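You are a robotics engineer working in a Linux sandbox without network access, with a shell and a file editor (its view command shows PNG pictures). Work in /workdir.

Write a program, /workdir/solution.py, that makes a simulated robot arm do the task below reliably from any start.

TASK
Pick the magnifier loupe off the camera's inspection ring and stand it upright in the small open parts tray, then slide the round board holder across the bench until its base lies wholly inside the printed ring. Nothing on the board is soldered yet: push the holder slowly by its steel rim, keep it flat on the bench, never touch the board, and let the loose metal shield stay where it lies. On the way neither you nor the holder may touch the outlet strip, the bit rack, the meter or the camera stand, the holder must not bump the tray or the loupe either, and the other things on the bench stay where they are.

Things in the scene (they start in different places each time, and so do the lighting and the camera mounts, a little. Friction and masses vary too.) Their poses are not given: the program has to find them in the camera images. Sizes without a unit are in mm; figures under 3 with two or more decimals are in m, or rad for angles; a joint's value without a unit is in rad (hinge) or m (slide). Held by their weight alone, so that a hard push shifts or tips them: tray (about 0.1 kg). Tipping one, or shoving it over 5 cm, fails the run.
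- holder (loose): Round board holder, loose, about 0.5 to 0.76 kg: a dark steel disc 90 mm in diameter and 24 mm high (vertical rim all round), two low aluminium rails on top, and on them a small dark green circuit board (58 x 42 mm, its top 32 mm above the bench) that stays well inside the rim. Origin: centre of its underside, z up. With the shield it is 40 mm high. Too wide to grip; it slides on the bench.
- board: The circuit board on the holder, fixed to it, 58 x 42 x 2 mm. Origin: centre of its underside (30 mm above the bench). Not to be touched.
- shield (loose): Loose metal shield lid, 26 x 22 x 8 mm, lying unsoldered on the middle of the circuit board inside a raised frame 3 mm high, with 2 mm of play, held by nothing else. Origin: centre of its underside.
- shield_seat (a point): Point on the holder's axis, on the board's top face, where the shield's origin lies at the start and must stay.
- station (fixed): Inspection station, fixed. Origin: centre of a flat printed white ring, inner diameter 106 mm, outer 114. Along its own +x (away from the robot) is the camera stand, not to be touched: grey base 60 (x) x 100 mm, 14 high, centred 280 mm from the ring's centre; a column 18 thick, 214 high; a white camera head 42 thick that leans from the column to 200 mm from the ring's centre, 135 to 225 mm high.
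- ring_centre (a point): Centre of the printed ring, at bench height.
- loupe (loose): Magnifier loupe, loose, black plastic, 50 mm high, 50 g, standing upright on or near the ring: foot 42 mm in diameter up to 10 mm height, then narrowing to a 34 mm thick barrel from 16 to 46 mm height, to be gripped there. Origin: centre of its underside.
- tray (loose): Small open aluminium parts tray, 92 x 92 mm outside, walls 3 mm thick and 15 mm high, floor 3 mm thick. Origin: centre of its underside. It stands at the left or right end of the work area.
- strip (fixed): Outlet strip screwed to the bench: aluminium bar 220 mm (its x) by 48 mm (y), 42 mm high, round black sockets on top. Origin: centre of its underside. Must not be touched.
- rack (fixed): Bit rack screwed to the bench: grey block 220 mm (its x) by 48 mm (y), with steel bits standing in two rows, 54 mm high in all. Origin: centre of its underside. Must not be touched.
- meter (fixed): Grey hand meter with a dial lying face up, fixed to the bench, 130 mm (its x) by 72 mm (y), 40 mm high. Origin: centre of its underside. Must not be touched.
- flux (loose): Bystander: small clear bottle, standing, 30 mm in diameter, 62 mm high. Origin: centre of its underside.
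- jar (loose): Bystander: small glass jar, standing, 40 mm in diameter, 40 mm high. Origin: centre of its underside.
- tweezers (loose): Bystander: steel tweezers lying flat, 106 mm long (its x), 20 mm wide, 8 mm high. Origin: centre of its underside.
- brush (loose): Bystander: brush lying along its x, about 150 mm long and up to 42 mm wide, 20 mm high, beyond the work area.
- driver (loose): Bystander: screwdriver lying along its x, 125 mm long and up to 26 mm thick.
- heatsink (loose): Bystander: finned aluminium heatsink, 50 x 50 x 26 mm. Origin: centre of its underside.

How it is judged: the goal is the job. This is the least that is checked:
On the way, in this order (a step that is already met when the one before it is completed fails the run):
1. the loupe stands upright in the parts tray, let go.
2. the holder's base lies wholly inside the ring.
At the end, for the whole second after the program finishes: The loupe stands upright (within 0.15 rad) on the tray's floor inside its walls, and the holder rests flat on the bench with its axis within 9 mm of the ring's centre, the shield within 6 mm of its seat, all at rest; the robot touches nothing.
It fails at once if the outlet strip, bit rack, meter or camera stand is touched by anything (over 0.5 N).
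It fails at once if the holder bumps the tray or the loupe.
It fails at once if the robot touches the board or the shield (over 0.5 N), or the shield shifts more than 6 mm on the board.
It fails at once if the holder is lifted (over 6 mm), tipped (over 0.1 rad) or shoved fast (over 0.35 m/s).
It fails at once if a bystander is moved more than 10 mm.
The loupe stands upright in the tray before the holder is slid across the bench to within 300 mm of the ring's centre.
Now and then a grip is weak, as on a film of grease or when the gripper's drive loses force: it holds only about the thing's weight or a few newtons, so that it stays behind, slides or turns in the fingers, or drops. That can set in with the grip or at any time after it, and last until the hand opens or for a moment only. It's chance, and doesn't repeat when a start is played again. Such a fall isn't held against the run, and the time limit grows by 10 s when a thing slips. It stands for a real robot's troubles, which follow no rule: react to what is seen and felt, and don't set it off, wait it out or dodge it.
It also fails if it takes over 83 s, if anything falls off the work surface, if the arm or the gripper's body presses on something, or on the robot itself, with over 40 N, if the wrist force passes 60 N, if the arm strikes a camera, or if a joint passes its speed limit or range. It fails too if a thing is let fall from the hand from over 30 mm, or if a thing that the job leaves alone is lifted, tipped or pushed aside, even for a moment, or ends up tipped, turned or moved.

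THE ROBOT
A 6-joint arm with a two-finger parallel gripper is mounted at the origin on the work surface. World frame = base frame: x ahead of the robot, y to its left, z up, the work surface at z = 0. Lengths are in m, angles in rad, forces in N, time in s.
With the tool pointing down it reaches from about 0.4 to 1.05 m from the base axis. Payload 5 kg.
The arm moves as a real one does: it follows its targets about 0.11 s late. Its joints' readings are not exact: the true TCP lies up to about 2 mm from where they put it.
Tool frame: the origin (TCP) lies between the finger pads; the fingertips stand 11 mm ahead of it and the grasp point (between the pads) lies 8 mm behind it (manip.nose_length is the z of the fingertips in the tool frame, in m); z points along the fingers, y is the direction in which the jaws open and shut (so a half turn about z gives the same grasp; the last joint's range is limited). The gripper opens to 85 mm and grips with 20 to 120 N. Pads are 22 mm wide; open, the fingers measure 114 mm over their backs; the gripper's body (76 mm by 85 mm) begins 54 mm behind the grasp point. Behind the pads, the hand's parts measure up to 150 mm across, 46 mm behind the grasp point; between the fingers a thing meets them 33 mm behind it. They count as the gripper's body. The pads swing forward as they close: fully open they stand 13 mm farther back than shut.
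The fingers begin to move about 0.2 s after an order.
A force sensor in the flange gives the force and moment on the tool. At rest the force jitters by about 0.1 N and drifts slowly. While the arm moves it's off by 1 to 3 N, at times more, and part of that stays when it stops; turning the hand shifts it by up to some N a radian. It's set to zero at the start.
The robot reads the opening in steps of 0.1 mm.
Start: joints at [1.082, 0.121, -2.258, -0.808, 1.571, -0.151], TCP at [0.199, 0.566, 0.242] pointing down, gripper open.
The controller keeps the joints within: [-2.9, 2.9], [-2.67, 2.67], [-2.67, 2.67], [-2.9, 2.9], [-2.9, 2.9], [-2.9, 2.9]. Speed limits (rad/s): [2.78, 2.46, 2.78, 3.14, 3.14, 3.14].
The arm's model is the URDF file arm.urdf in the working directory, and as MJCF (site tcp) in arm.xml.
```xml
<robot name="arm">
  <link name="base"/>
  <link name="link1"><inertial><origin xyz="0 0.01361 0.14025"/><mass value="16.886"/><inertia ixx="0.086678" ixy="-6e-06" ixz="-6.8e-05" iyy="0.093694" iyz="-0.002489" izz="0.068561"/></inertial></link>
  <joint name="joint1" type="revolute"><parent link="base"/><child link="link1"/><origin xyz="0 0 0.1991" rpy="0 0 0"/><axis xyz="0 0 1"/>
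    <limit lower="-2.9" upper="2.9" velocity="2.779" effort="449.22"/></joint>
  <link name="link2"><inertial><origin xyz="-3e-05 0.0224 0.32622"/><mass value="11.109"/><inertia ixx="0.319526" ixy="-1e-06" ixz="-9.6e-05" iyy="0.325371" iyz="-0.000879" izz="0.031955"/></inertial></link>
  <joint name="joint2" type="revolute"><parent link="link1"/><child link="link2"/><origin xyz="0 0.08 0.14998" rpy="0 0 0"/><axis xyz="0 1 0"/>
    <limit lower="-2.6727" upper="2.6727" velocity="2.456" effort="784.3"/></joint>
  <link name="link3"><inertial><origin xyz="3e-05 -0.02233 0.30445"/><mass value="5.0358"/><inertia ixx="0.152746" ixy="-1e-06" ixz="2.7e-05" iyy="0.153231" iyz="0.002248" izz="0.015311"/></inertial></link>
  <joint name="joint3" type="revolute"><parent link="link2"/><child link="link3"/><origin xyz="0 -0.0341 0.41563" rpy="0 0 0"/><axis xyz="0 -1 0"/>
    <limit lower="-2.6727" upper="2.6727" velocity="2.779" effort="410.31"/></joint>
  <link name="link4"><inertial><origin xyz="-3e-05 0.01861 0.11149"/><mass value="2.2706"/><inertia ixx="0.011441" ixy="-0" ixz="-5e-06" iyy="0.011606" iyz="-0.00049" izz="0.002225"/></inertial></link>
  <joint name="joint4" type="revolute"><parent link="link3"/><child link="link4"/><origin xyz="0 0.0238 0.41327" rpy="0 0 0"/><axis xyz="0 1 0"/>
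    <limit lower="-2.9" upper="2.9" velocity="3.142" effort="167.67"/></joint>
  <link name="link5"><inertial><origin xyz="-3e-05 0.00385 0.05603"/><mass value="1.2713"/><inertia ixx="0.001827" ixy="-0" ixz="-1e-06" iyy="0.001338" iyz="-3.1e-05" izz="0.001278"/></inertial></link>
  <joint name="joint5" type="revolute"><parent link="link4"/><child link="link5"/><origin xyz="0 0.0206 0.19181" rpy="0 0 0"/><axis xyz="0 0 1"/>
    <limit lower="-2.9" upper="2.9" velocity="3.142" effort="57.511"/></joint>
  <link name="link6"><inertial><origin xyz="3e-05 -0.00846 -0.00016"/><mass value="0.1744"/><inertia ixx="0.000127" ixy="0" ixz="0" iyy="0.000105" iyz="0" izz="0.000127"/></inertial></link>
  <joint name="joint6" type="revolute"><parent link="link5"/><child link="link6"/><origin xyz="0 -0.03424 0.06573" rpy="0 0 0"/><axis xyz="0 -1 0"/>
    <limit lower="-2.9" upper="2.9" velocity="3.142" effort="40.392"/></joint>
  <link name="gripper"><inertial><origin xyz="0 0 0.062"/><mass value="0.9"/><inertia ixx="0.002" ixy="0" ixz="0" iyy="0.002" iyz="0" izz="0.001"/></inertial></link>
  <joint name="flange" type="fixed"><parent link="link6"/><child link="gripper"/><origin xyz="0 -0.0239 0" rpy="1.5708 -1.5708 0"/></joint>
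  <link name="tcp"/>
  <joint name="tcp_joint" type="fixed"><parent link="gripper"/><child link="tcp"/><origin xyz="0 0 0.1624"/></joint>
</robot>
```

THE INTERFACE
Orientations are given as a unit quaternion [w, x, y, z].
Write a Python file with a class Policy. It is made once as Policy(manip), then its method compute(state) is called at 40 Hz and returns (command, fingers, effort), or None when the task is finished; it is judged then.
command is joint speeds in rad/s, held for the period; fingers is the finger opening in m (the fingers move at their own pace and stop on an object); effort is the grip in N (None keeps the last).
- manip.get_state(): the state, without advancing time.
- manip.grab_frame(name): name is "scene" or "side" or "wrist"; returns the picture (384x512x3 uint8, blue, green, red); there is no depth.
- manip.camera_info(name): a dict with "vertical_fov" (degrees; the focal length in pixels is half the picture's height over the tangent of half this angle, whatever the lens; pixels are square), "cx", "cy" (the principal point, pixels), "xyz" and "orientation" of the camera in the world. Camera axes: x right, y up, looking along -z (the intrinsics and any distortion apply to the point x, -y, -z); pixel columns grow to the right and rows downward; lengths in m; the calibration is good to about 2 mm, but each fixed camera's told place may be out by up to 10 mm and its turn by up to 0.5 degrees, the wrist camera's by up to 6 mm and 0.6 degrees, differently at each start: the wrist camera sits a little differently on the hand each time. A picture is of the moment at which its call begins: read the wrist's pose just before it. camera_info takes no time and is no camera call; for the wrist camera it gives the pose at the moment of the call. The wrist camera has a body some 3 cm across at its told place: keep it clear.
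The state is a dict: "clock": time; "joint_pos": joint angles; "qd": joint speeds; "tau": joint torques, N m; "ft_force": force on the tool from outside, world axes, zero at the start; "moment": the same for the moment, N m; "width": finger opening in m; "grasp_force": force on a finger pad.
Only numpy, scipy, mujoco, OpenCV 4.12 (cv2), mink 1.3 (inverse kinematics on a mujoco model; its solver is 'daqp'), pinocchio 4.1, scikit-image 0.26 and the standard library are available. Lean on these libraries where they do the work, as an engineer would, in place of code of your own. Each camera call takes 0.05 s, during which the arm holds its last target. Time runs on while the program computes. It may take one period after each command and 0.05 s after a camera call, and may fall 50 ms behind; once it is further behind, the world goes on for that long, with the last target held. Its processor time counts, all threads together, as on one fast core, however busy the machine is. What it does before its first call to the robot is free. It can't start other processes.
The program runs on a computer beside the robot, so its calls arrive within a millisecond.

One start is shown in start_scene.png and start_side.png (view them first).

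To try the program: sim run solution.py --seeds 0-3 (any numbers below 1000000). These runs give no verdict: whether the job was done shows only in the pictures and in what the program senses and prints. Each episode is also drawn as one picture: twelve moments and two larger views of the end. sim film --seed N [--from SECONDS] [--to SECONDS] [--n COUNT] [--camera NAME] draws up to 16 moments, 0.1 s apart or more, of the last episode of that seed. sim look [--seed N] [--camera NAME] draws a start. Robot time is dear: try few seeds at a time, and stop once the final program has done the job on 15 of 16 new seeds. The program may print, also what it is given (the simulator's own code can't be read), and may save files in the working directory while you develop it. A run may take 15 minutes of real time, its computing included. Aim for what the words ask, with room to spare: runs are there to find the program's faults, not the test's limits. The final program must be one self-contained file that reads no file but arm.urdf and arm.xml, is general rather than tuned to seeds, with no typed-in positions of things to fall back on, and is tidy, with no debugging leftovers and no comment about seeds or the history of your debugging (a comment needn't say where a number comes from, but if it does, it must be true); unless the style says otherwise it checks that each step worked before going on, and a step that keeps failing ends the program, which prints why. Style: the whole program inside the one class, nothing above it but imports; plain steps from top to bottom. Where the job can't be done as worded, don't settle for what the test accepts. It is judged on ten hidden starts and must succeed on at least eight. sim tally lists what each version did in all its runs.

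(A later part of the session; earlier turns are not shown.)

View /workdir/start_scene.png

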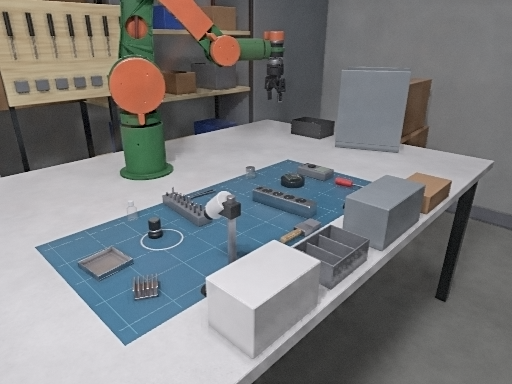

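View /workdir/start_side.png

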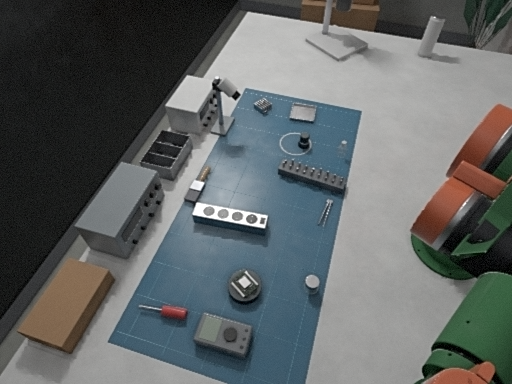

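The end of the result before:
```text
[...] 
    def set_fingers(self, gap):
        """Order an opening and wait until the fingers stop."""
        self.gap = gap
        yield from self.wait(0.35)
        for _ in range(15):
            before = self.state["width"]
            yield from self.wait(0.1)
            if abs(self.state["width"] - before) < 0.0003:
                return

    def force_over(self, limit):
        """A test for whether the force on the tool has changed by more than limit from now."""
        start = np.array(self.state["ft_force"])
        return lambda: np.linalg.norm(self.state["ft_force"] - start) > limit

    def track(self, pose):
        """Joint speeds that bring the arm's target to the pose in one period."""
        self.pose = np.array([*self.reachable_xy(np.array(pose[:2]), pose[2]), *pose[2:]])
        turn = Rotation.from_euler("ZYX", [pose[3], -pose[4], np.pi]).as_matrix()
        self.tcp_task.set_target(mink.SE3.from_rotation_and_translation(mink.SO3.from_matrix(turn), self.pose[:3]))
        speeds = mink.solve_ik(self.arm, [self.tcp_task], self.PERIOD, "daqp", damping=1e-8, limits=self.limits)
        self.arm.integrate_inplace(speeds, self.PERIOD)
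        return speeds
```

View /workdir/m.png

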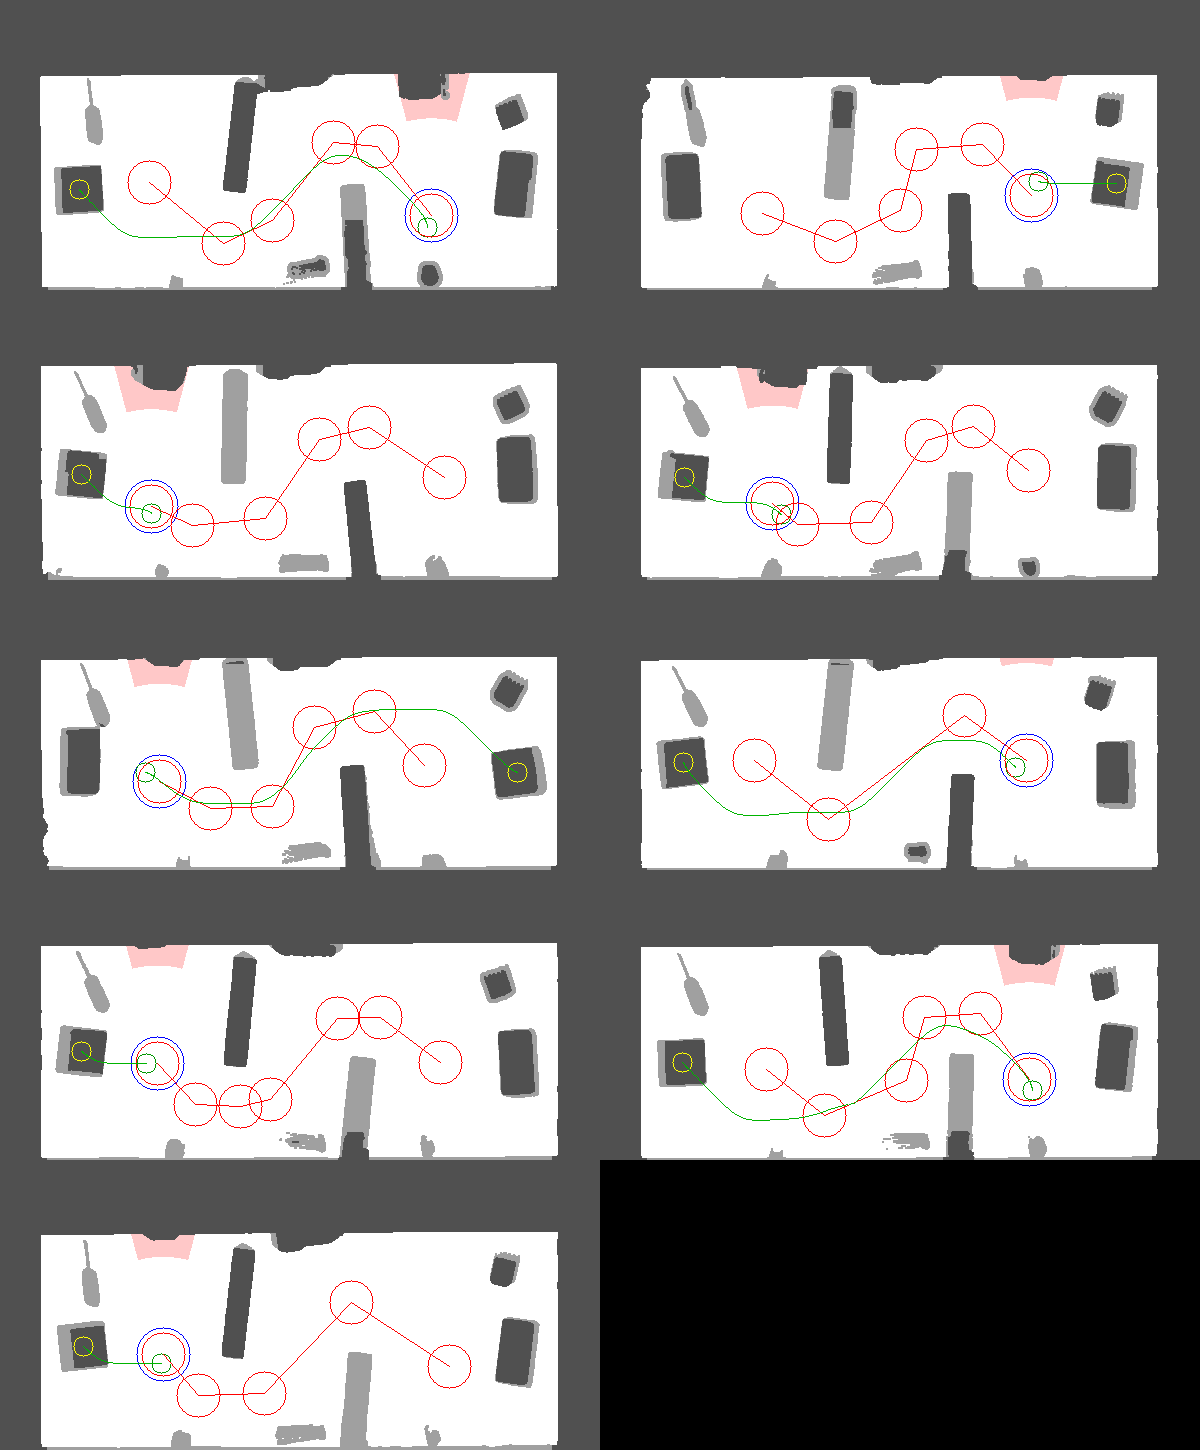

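```bash
cd /workdir; PYTHONPATH=dev python - <<'E'
from ed import *
method('map_obstacles','''
    def map_obstacles(self, views):
        """Map the distance to whatever is in the way of the holder, the carried loupe and the knuckles."""
        levels = (0.003, 0.008, 0.015, 0.024, 0.033, 0.042, 0.052, self.TALLEST)
        things = np.any([ndimage.binary_opening(self.solid_at(views, z) > 0.5, np.ones((2, 2))) for z in levels], 0)
        things &= ~(self.within(self.ring, self.RING_RADIUS + 0.007) | self.within(self.loupe, 0.034)
                    | self.within(self.holder, self.HOLDER_RADIUS + 0.018))
        # Everything counts as tall but the long, slim tools, which lie flat.
        tall = things.copy()
        for blob in measure.regionprops(measure.label(things)):
            if 0.07 < blob.axis_major_length * self.CELL < 0.16 and blob.axis_minor_length * self.CELL < 0.04:
                tall[tuple(blob.coords.T)] = False
        # Small tall things are widened, since of the clear bottle only the cap shows surely.
        broad = ndimage.binary_opening(tall, np.ones((19, 19)))
        things |= self.distances(tall & (self.distances(broad) > 0.012)) < 0.009

        from_tray = self.outside_tray(self.cells - self.tray, self.tray_yaw)
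        self.room = self.distances(things | (from_tray < 0))
        self.room_carry = self.distances(things & (from_tray > 0.02) | self.within(self.holder, self.HOLDER_RADIUS))
        self.room_tall = self.distances(tall)
''')
edit(("return effort + 0.3 * crowding","return effort + 0.4 * crowding"))
E
python dev/off.py 'data/r_*' | grep -E 'clear|FAIL' | cut -c1-75
cat > dev/t.py <<'E'
from off import *
r=[]
for f in sorted(glob.glob('data/r_*')):
    P,V=load(f,7);P.ring=P.find_ring(V[:5]);P.calibrate_on_ring(V);P.find_loose_things(V)
    s=P.solid_at(V,.015)
    t=lambda a:max(P.match(s,lambda o:P.outside_tray(o,y),a)[1] for y in np.radians(np.arange(0,90,5)))
    print(f,round(t(True),2),round(t(~P.within(P.tray,.08)),2),'holder rival',P.match(P.solid_at(V,.024),P.outside_holder,~P.within(P.holder,.08))[1].round(2))
    if '94929' in f: cv2.imwrite('m2.png',np.hstack([V[3]['im'],V[4]['im'],cv2.resize(cv2.cvtColor((s[::-1,::-1]*255).astype(np.uint8),8),(794,384))]))
E
python dev/t.py
```

View /workdir/m.png

View /workdir/m2.png

```text
  clear [27. 16. 27. 31. 15. 32. 15. 31. 14. 18.  5. 15.] yaws [-2.2266 -1.
  clear [28. 44. 57. 31. 14. 31. 14. 31. 20. 22. 20. 15.] yaws [-2.01   -1.
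  clear [ 28. 153. 151.  25.  21.  25.  21.  37.  20.  27.  19.  22.] yaws 
  clear [ 30. 153. 150.  32.  21.  28.  20.  32.  15.  33.  16.  14.] yaws 
  clear [ 25. 162. 145.  27.  19.  25.  16.  33.  16.  37.  20.  23.] yaws 
  clear [34. 77. 75. 38. 21. 38. 21. 36. 22. 23. 10. 22.] yaws [-2.4178 -1.
  clear [ 23. 169. 142.  22.  16.  21.  16.  29.  12.  29.  12.  13.] yaws 
  clear [26. 18. 30. 28. 11. 28. 11. 27. 16. 25. 16. 13.] yaws [-2.1947 -1.
  clear [ 26. 169. 142.  18.  20.  16.  16.  30.  13.  14.   5.  14.] yaws 
data/r_92795.pkl 0.93 0.55 holder rival 0.5
data/r_93054.pkl 0.95 0.54 holder rival 0.61
data/r_94285.pkl 0.97 0.57 holder rival 0.55
data/r_94437.pkl 0.96 0.55 holder rival 0.57
data/r_94929.pkl 0.78 0.56 holder rival 0.5
data/r_95052.pkl 0.9 0.54 holder rival 0.51
data/r_96532.pkl 0.95 0.54 holder rival 0.54
data/r_96936.pkl 0.92 0.52 holder rival 0.54
data/r_97486.pkl 0.97 0.55 holder rival 0.62
```

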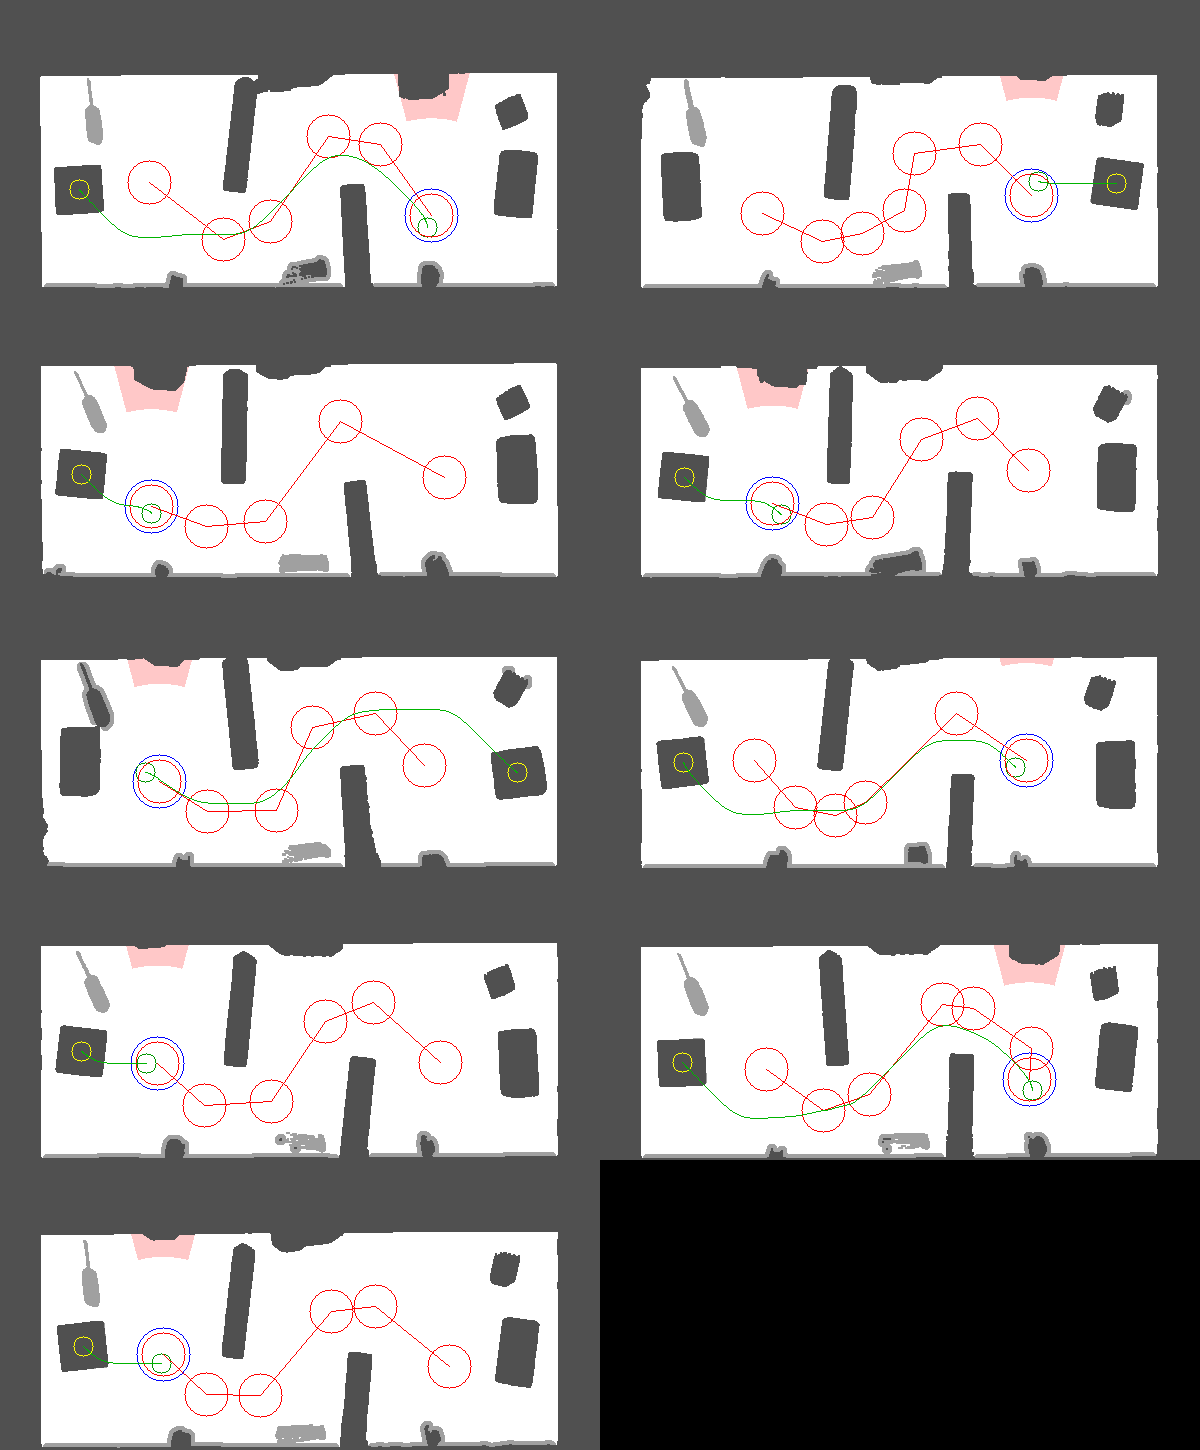

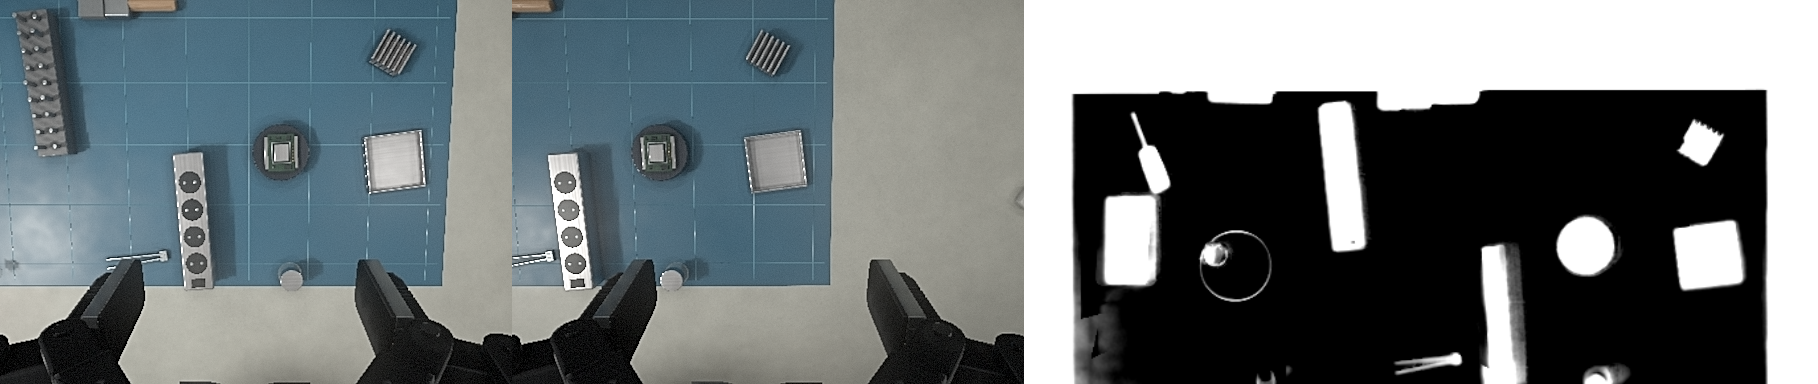

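```bash
cd /workdir; PYTHONPATH=dev python - <<'E'
from ed import *
edit(("(0.21 - blue)","(0.19 - blue)"),
("""        things |= self.distances(tall & (self.distances(broad) > 0.012)) < 0.009
""","""        small = tall & (self.distances(broad) > 0.012)
        things |= self.distances(small) < 0.009
"""),
("        self.room_tall = self.distances(tall)\n","""        # The knuckles pass above the edges of the broad things; the rack's bits stand farther in.
        self.room_tall = self.distances(small | ndimage.binary_erosion(tall, np.ones((5, 5))))
"""))
E
python dev/off.py 'data/r_*' | grep -E 'clear|FAIL|scores' | sed 's/.*scores//' | cut -c1-70; python dev/t.py; awk 'length>120' solution.py; sim run solution.py --seeds 100-107
```

```text
 0.69 0.91 0.95 t [0.123  0.7686 0.5306]
  clear [28. 19. 28. 32. 22. 36. 24. 30. 18. 18. 11. 21.] yaws [-2.272
 0.76 0.85 0.95 t [0.1386 0.7076 0.4682]
  clear [25. 55. 58. 27. 15. 27. 15. 29. 21. 24. 21. 18.] yaws [-1.999
 0.67 0.85 0.96 t [0.0953 0.5747 0.3793]
  clear [ 33. 147. 154.  30.  26.  30.  26.  35.  23.  29.  23.  21.] 
 0.76 0.86 0.95 t [0.1482 0.6747 0.498 ]
  clear [ 28. 152. 150.  35.  26.  32.  24.  30.  19.  31.  20.  18.] 
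 0.71 0.88 0.86 t [0.1401 0.6162 0.4182]
  clear [ 25. 155. 149.  33.  22.  31.  19.  32.  20.  35.  23.  20.] 
 0.73 0.88 0.94 t [0.1375 0.7165 0.3496]
  clear [36. 67. 86. 38. 26. 38. 26. 36. 27. 23. 14. 28.] yaws [-2.417
 0.72 0.82 0.95 t [0.0895 0.5027 0.601 ]
  clear [ 30. 168. 142.  36.  25.  27.  24.  32.  19.  32.  19.  19.] 
 0.73 0.86 0.92 t [0.1399 0.459  0.4753]
  clear [20. 12. 23. 29. 17. 30. 19. 22. 11. 22. 11. 16.] yaws [-2.161
 0.53 0.83 0.96 t [0.1351 0.693  0.4427]
  clear [ 27. 169. 142.  23.  22.  21.  19.  29.  16.  16.  11.  16.] 
data/r_92795.pkl 0.95 0.55 holder rival 0.52
data/r_93054.pkl 0.95 0.52 holder rival 0.62
data/r_94285.pkl 0.96 0.54 holder rival 0.58
data/r_94437.pkl 0.95 0.52 holder rival 0.58
data/r_94929.pkl 0.86 0.51 holder rival 0.5
data/r_95052.pkl 0.94 0.53 holder rival 0.5
data/r_96532.pkl 0.95 0.55 holder rival 0.59
data/r_96936.pkl 0.92 0.5 holder rival 0.57
data/r_97486.pkl 0.96 0.53 holder rival 0.63
seed 100: ran (50.83 s, 0.78 s of it while the program computed)
  peaks (forces smoothed over 0.04 s; joint_speed as a share of its limit): {'wrist_N': 23.14, 'joint_speed': 0.54}
  printed:
    The loupe stands in the tray, 2 mm off centre.
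    The holder lies in the ring, 2.0 mm off centre.
seed 101: ran (51.02 s, 0.57 s of it while the program computed)
  peaks (forces smoothed over 0.04 s; joint_speed as a share of its limit): {'wrist_N': 25.98, 'joint_speed': 0.55}
  printed:
    The loupe stands in the tray, 2 mm off centre.
    The holder lies in the ring, 1.4 mm off centre.
seed 102: ran (49.69 s, 0.74 s of it while the program computed)
  peaks (forces smoothed over 0.04 s; joint_speed as a share of its limit): {'wrist_N': 27.64, 'joint_speed': 0.54}
  printed:
    The loupe stands in the tray, 1 mm off centre.
    The holder lies in the ring, 1.5 mm off centre.
seed 103: ran (49.36 s, 0.76 s of it while the program computed)
  peaks (forces smoothed over 0.04 s; joint_speed as a share of its limit): {'wrist_N': 22.58, 'joint_speed': 0.55}
  printed:
    The loupe stands in the tray, 1 mm off centre.
    The holder lies in the ring, 0.7 mm off centre.
seed 104: ran (52.37 s, 0.92 s of it while the program computed)
  peaks (forces smoothed over 0.04 s; joint_speed as a share of its limit): {'wrist_N': 23.06, 'joint_speed': 0.55}
  printed:
    The loupe stands in the tray, 2 mm off centre.
    The holder lies in the ring, 0.6 mm off centre.
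seed 105: ran (47.39 s, 0.74 s of it while the program computed)
  peaks (forces smoothed over 0.04 s; joint_speed as a share of its limit): {'wrist_N': 23.81, 'joint_speed': 0.54}
  printed:
    The loupe stands in the tray, 1 mm off centre.
    The holder lies in the ring, 1.0 mm off centre.
seed 106: ran (48.33 s, 0.65 s of it while the program computed)
  peaks (forces smoothed over 0.04 s; joint_speed as a share of its limit): {'wrist_N': 27.38, 'joint_speed': 0.54}
  printed:
    The loupe stands in the tray, 1 mm off centre.
    The holder lies in the ring, 1.1 mm off centre.
seed 107: ran (49.91 s, 0.71 s of it while the program computed)
  peaks (forces smoothed over 0.04 s; joint_speed as a share of its limit): {'wrist_N': 25.38, 'joint_speed': 0.57}
  printed:
    The loupe stands in the tray, 1 mm off centre.
    The holder lies in the ring, 0.3 mm off centre.
seed 100 drawn, picture: /workdir/pics/film_28_100.png
seed 101 drawn, picture: /workdir/pics/film_28_101.png
seed 102 drawn, picture: /workdir/pics/film_28_102.png
seed 103 drawn, picture: /workdir/pics/film_28_103.png
seed 104 drawn, picture: /workdir/pics/film_28_104.png
seed 105 drawn, picture: /workdir/pics/film_28_105.png
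seed 106 drawn, picture: /workdir/pics/film_28_106.png
seed 107 drawn, picture: /workdir/pics/film_28_107.png
8 run
```

```bash
cd /workdir; sim run solution.py --seeds 108-115 | grep -v -e drawn -e printed; python - <<'E'
import cv2,glob,numpy as np
t=[cv2.resize(cv2.imread(glob.glob(f'pics/film_*_{s}.png')[0])[675:],(720,270),interpolation=cv2.INTER_AREA) for s in range(100,116)]
t+=[t[0]*0]*2
cv2.imwrite('m.png',np.vstack([np.hstack(t[i:i+3]) for i in range(0,18,3)]))
E
for s in $(seq 100 115); do sim film --seed $s --n 2 --camera side; done | tail -2; sim tally solution.py
```

View /workdir/m.png

```text
seed 108: ran (52.27 s, 0.79 s of it while the program computed)
  peaks (forces smoothed over 0.04 s; joint_speed as a share of its limit): {'wrist_N': 26.02, 'joint_speed': 0.53}
    The loupe stands in the tray, 1 mm off centre.
    The holder lies in the ring, 0.9 mm off centre.
seed 109: ran (48.36 s, 0.73 s of it while the program computed)
  peaks (forces smoothed over 0.04 s; joint_speed as a share of its limit): {'wrist_N': 32.12, 'joint_speed': 0.53}
    The loupe stands in the tray, 1 mm off centre.
    The holder lies in the ring, 0.2 mm off centre.
seed 110: ran (49.13 s, 0.68 s of it while the program computed)
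  peaks (forces smoothed over 0.04 s; joint_speed as a share of its limit): {'wrist_N': 19.91, 'joint_speed': 0.53}
    The loupe stands in the tray, 2 mm off centre.
    The holder lies in the ring, 0.4 mm off centre.
seed 111: ran (47.35 s, 0.65 s of it while the program computed)
  peaks (forces smoothed over 0.04 s; joint_speed as a share of its limit): {'wrist_N': 24.54, 'joint_speed': 0.54}
    The loupe stands in the tray, 1 mm off centre.
    The holder lies in the ring, 1.5 mm off centre.
seed 112: ran (51.42 s, 0.67 s of it while the program computed)
  peaks (forces smoothed over 0.04 s; joint_speed as a share of its limit): {'wrist_N': 23.65, 'joint_speed': 0.56}
    The loupe stands in the tray, 2 mm off centre.
    The holder lies in the ring, 0.8 mm off centre.
seed 113: ran (48.51 s, 0.88 s of it while the program computed)
  peaks (forces smoothed over 0.04 s; joint_speed as a share of its limit): {'wrist_N': 21.83, 'joint_speed': 0.55}
    The loupe stands in the tray, 2 mm off centre.
    The holder lies in the ring, 1.6 mm off centre.
seed 114: ran (47.49 s, 0.67 s of it while the program computed)
  peaks (forces smoothed over 0.04 s; joint_speed as a share of its limit): {'wrist_N': 25.43, 'joint_speed': 0.54}
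    The loupe stands in the tray, 1 mm off centre.
    The holder lies in the ring, 1.1 mm off centre.
seed 115: ran (47.18 s, 0.73 s of it while the program computed)
  peaks (forces smoothed over 0.04 s; joint_speed as a share of its limit): {'wrist_N': 24.7, 'joint_speed': 0.55}
    The loupe stands in the tray, 1 mm off centre.
    The holder lies in the ring, 1.2 mm off centre.
8 run
picture: /workdir/pics/part_15_114.png
picture: /workdir/pics/part_16_115.png
version 1, dev/probe.py: 2 runs, on seeds 0-1; peak wrist force 0 N, highest fall 0 mm, largest shift of a thing to be left alone 0 mm
version 2, dev/collect.py: 4 runs, on seeds 0-3; peak wrist force 2 N, highest fall 0 mm, largest shift of a thing to be left alone 0 mm
version 3, dev/run.py: 2 runs, on seeds 0-1; peak wrist force 28 N, highest fall 0 mm, largest shift of a thing to be left alone 0 mm
version 4, dev/run.py: 4 runs, on seeds 0,2-3,5; peak wrist force 30 N, highest fall 0 mm, largest shift of a thing to be left alone 0 mm
version 5, dev/drop.py: 2 runs, on seeds 0,3; peak wrist force 30 N, highest fall 22 mm, largest shift of a thing to be left alone 0 mm
version 6, dev/drop.py: 1 runs, on seeds 3; peak wrist force 20 N, highest fall 0 mm, largest shift of a thing to be left alone 0 mm
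version 7, dev/run.py: 5 runs, on seeds 2,6,8-9,11; peak wrist force 32 N, highest fall 0 mm, largest shift of a thing to be left alone 0 mm
version 8, solution.py as it stands: 16 runs, on seeds 100-115; peak wrist force 32 N, highest fall 0 mm, largest shift of a thing to be left alone 0 mm
```

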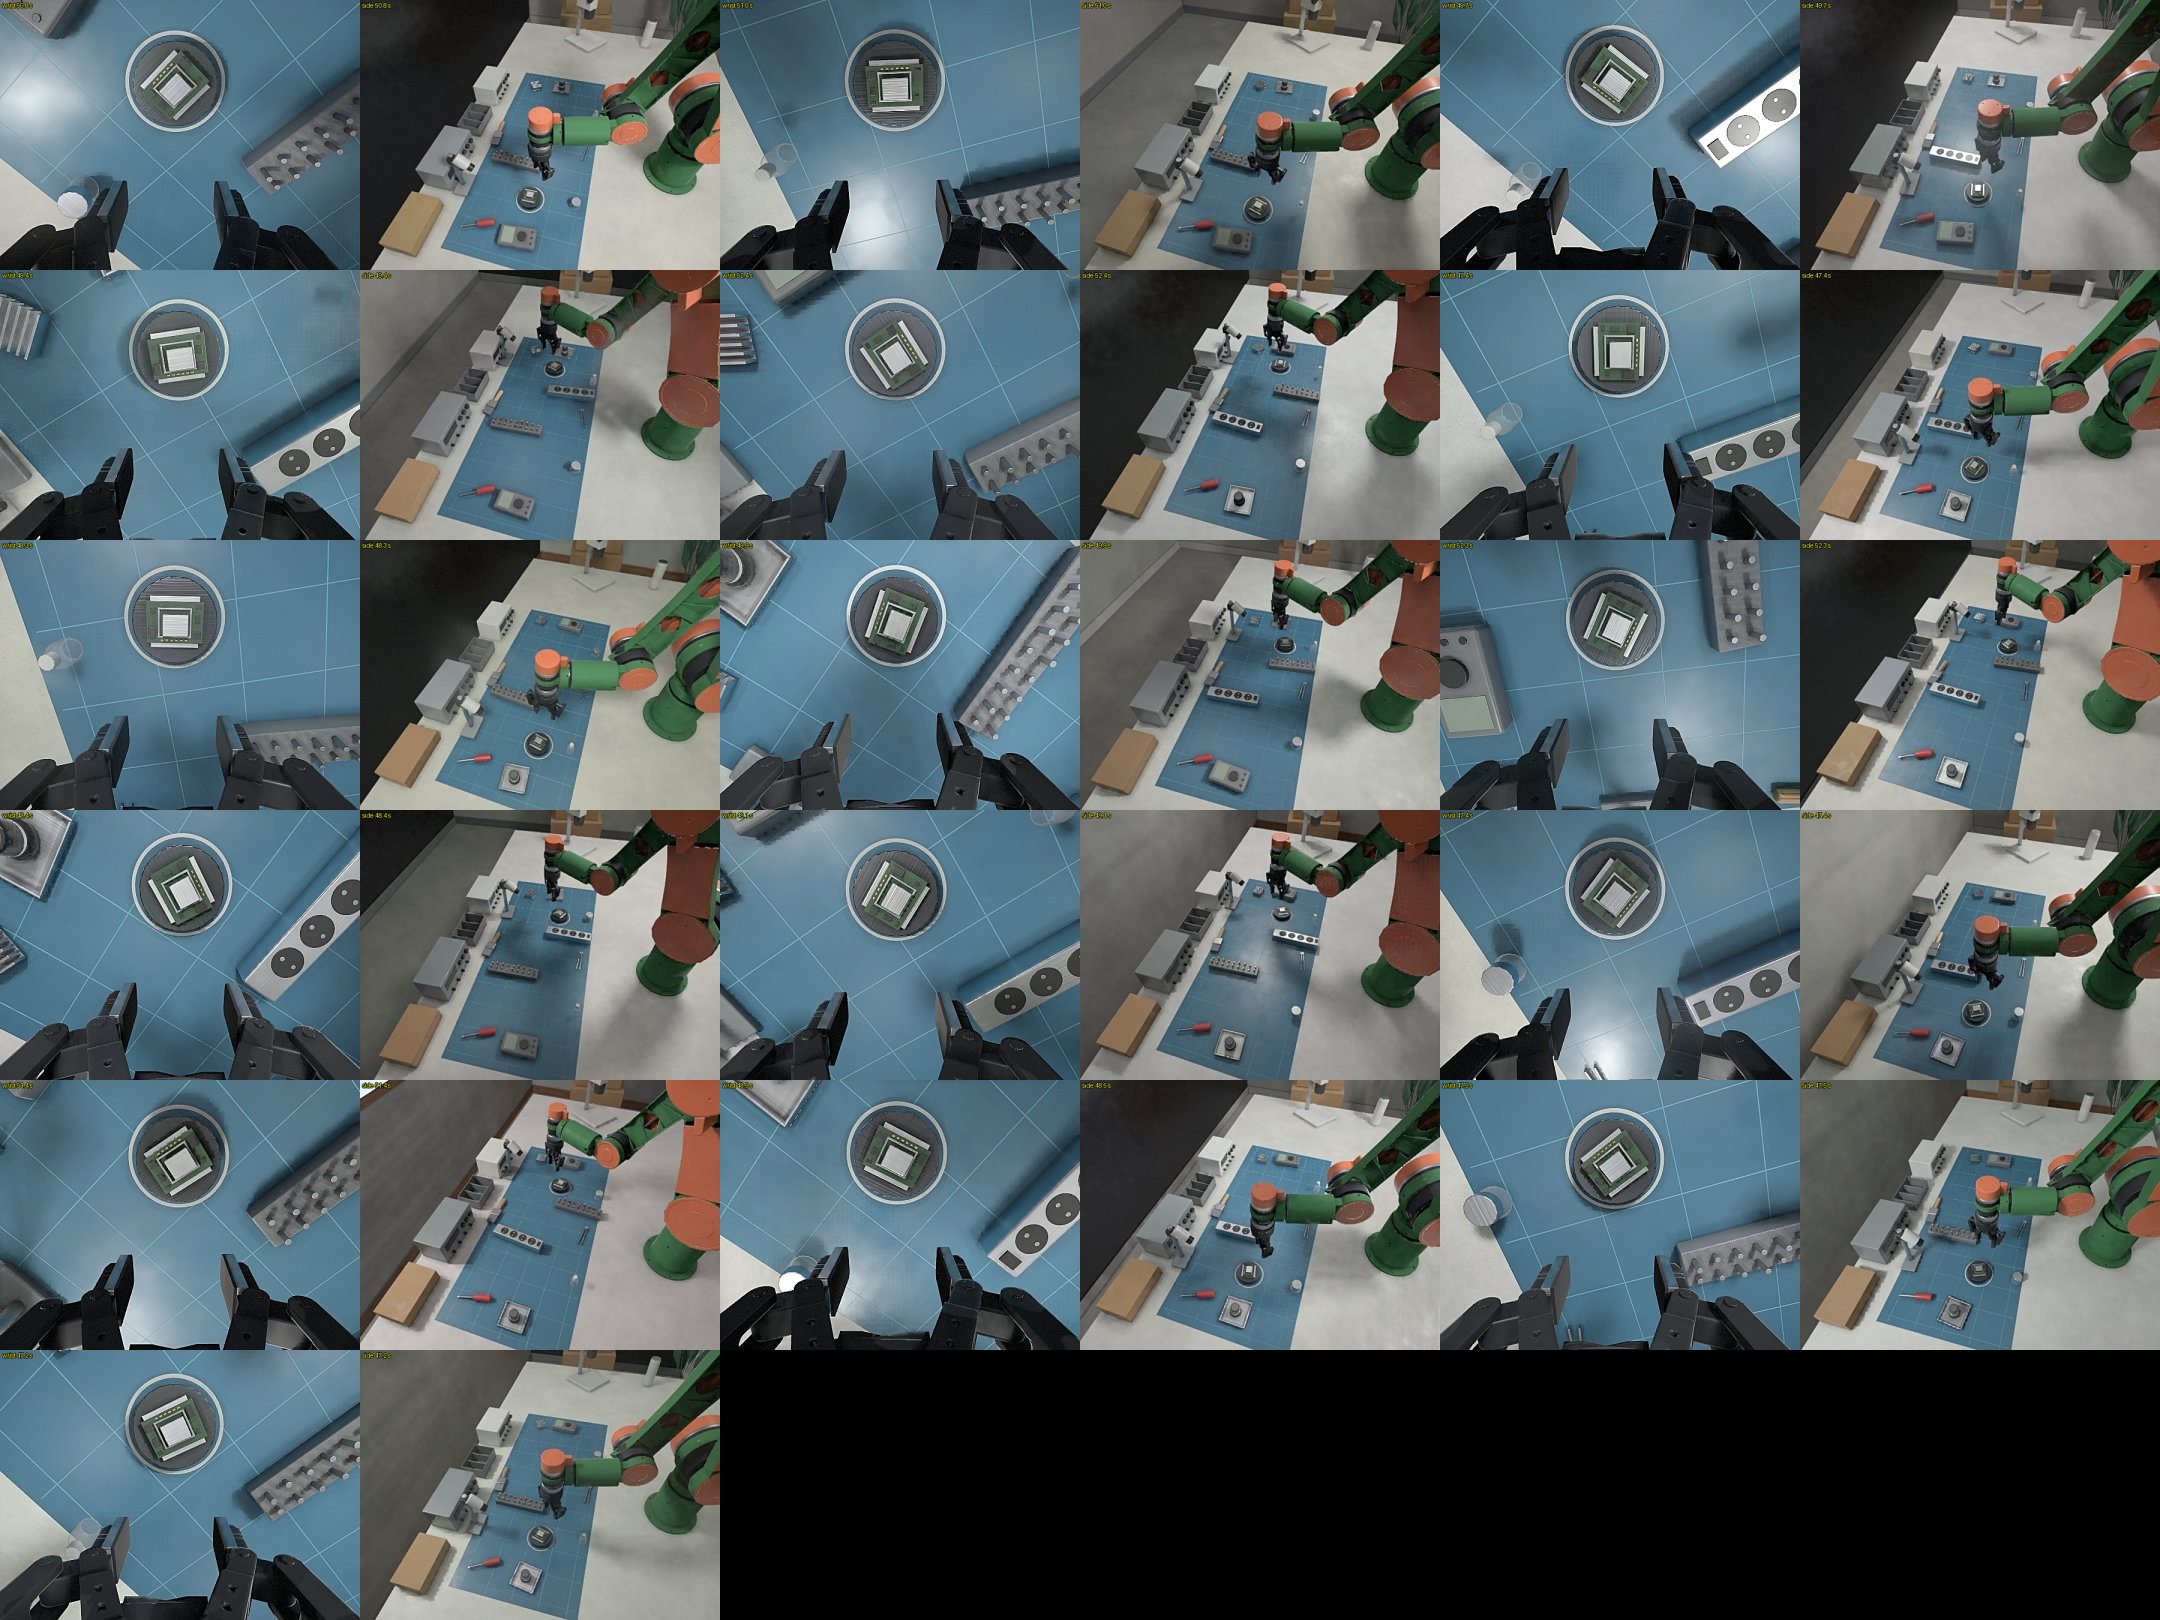

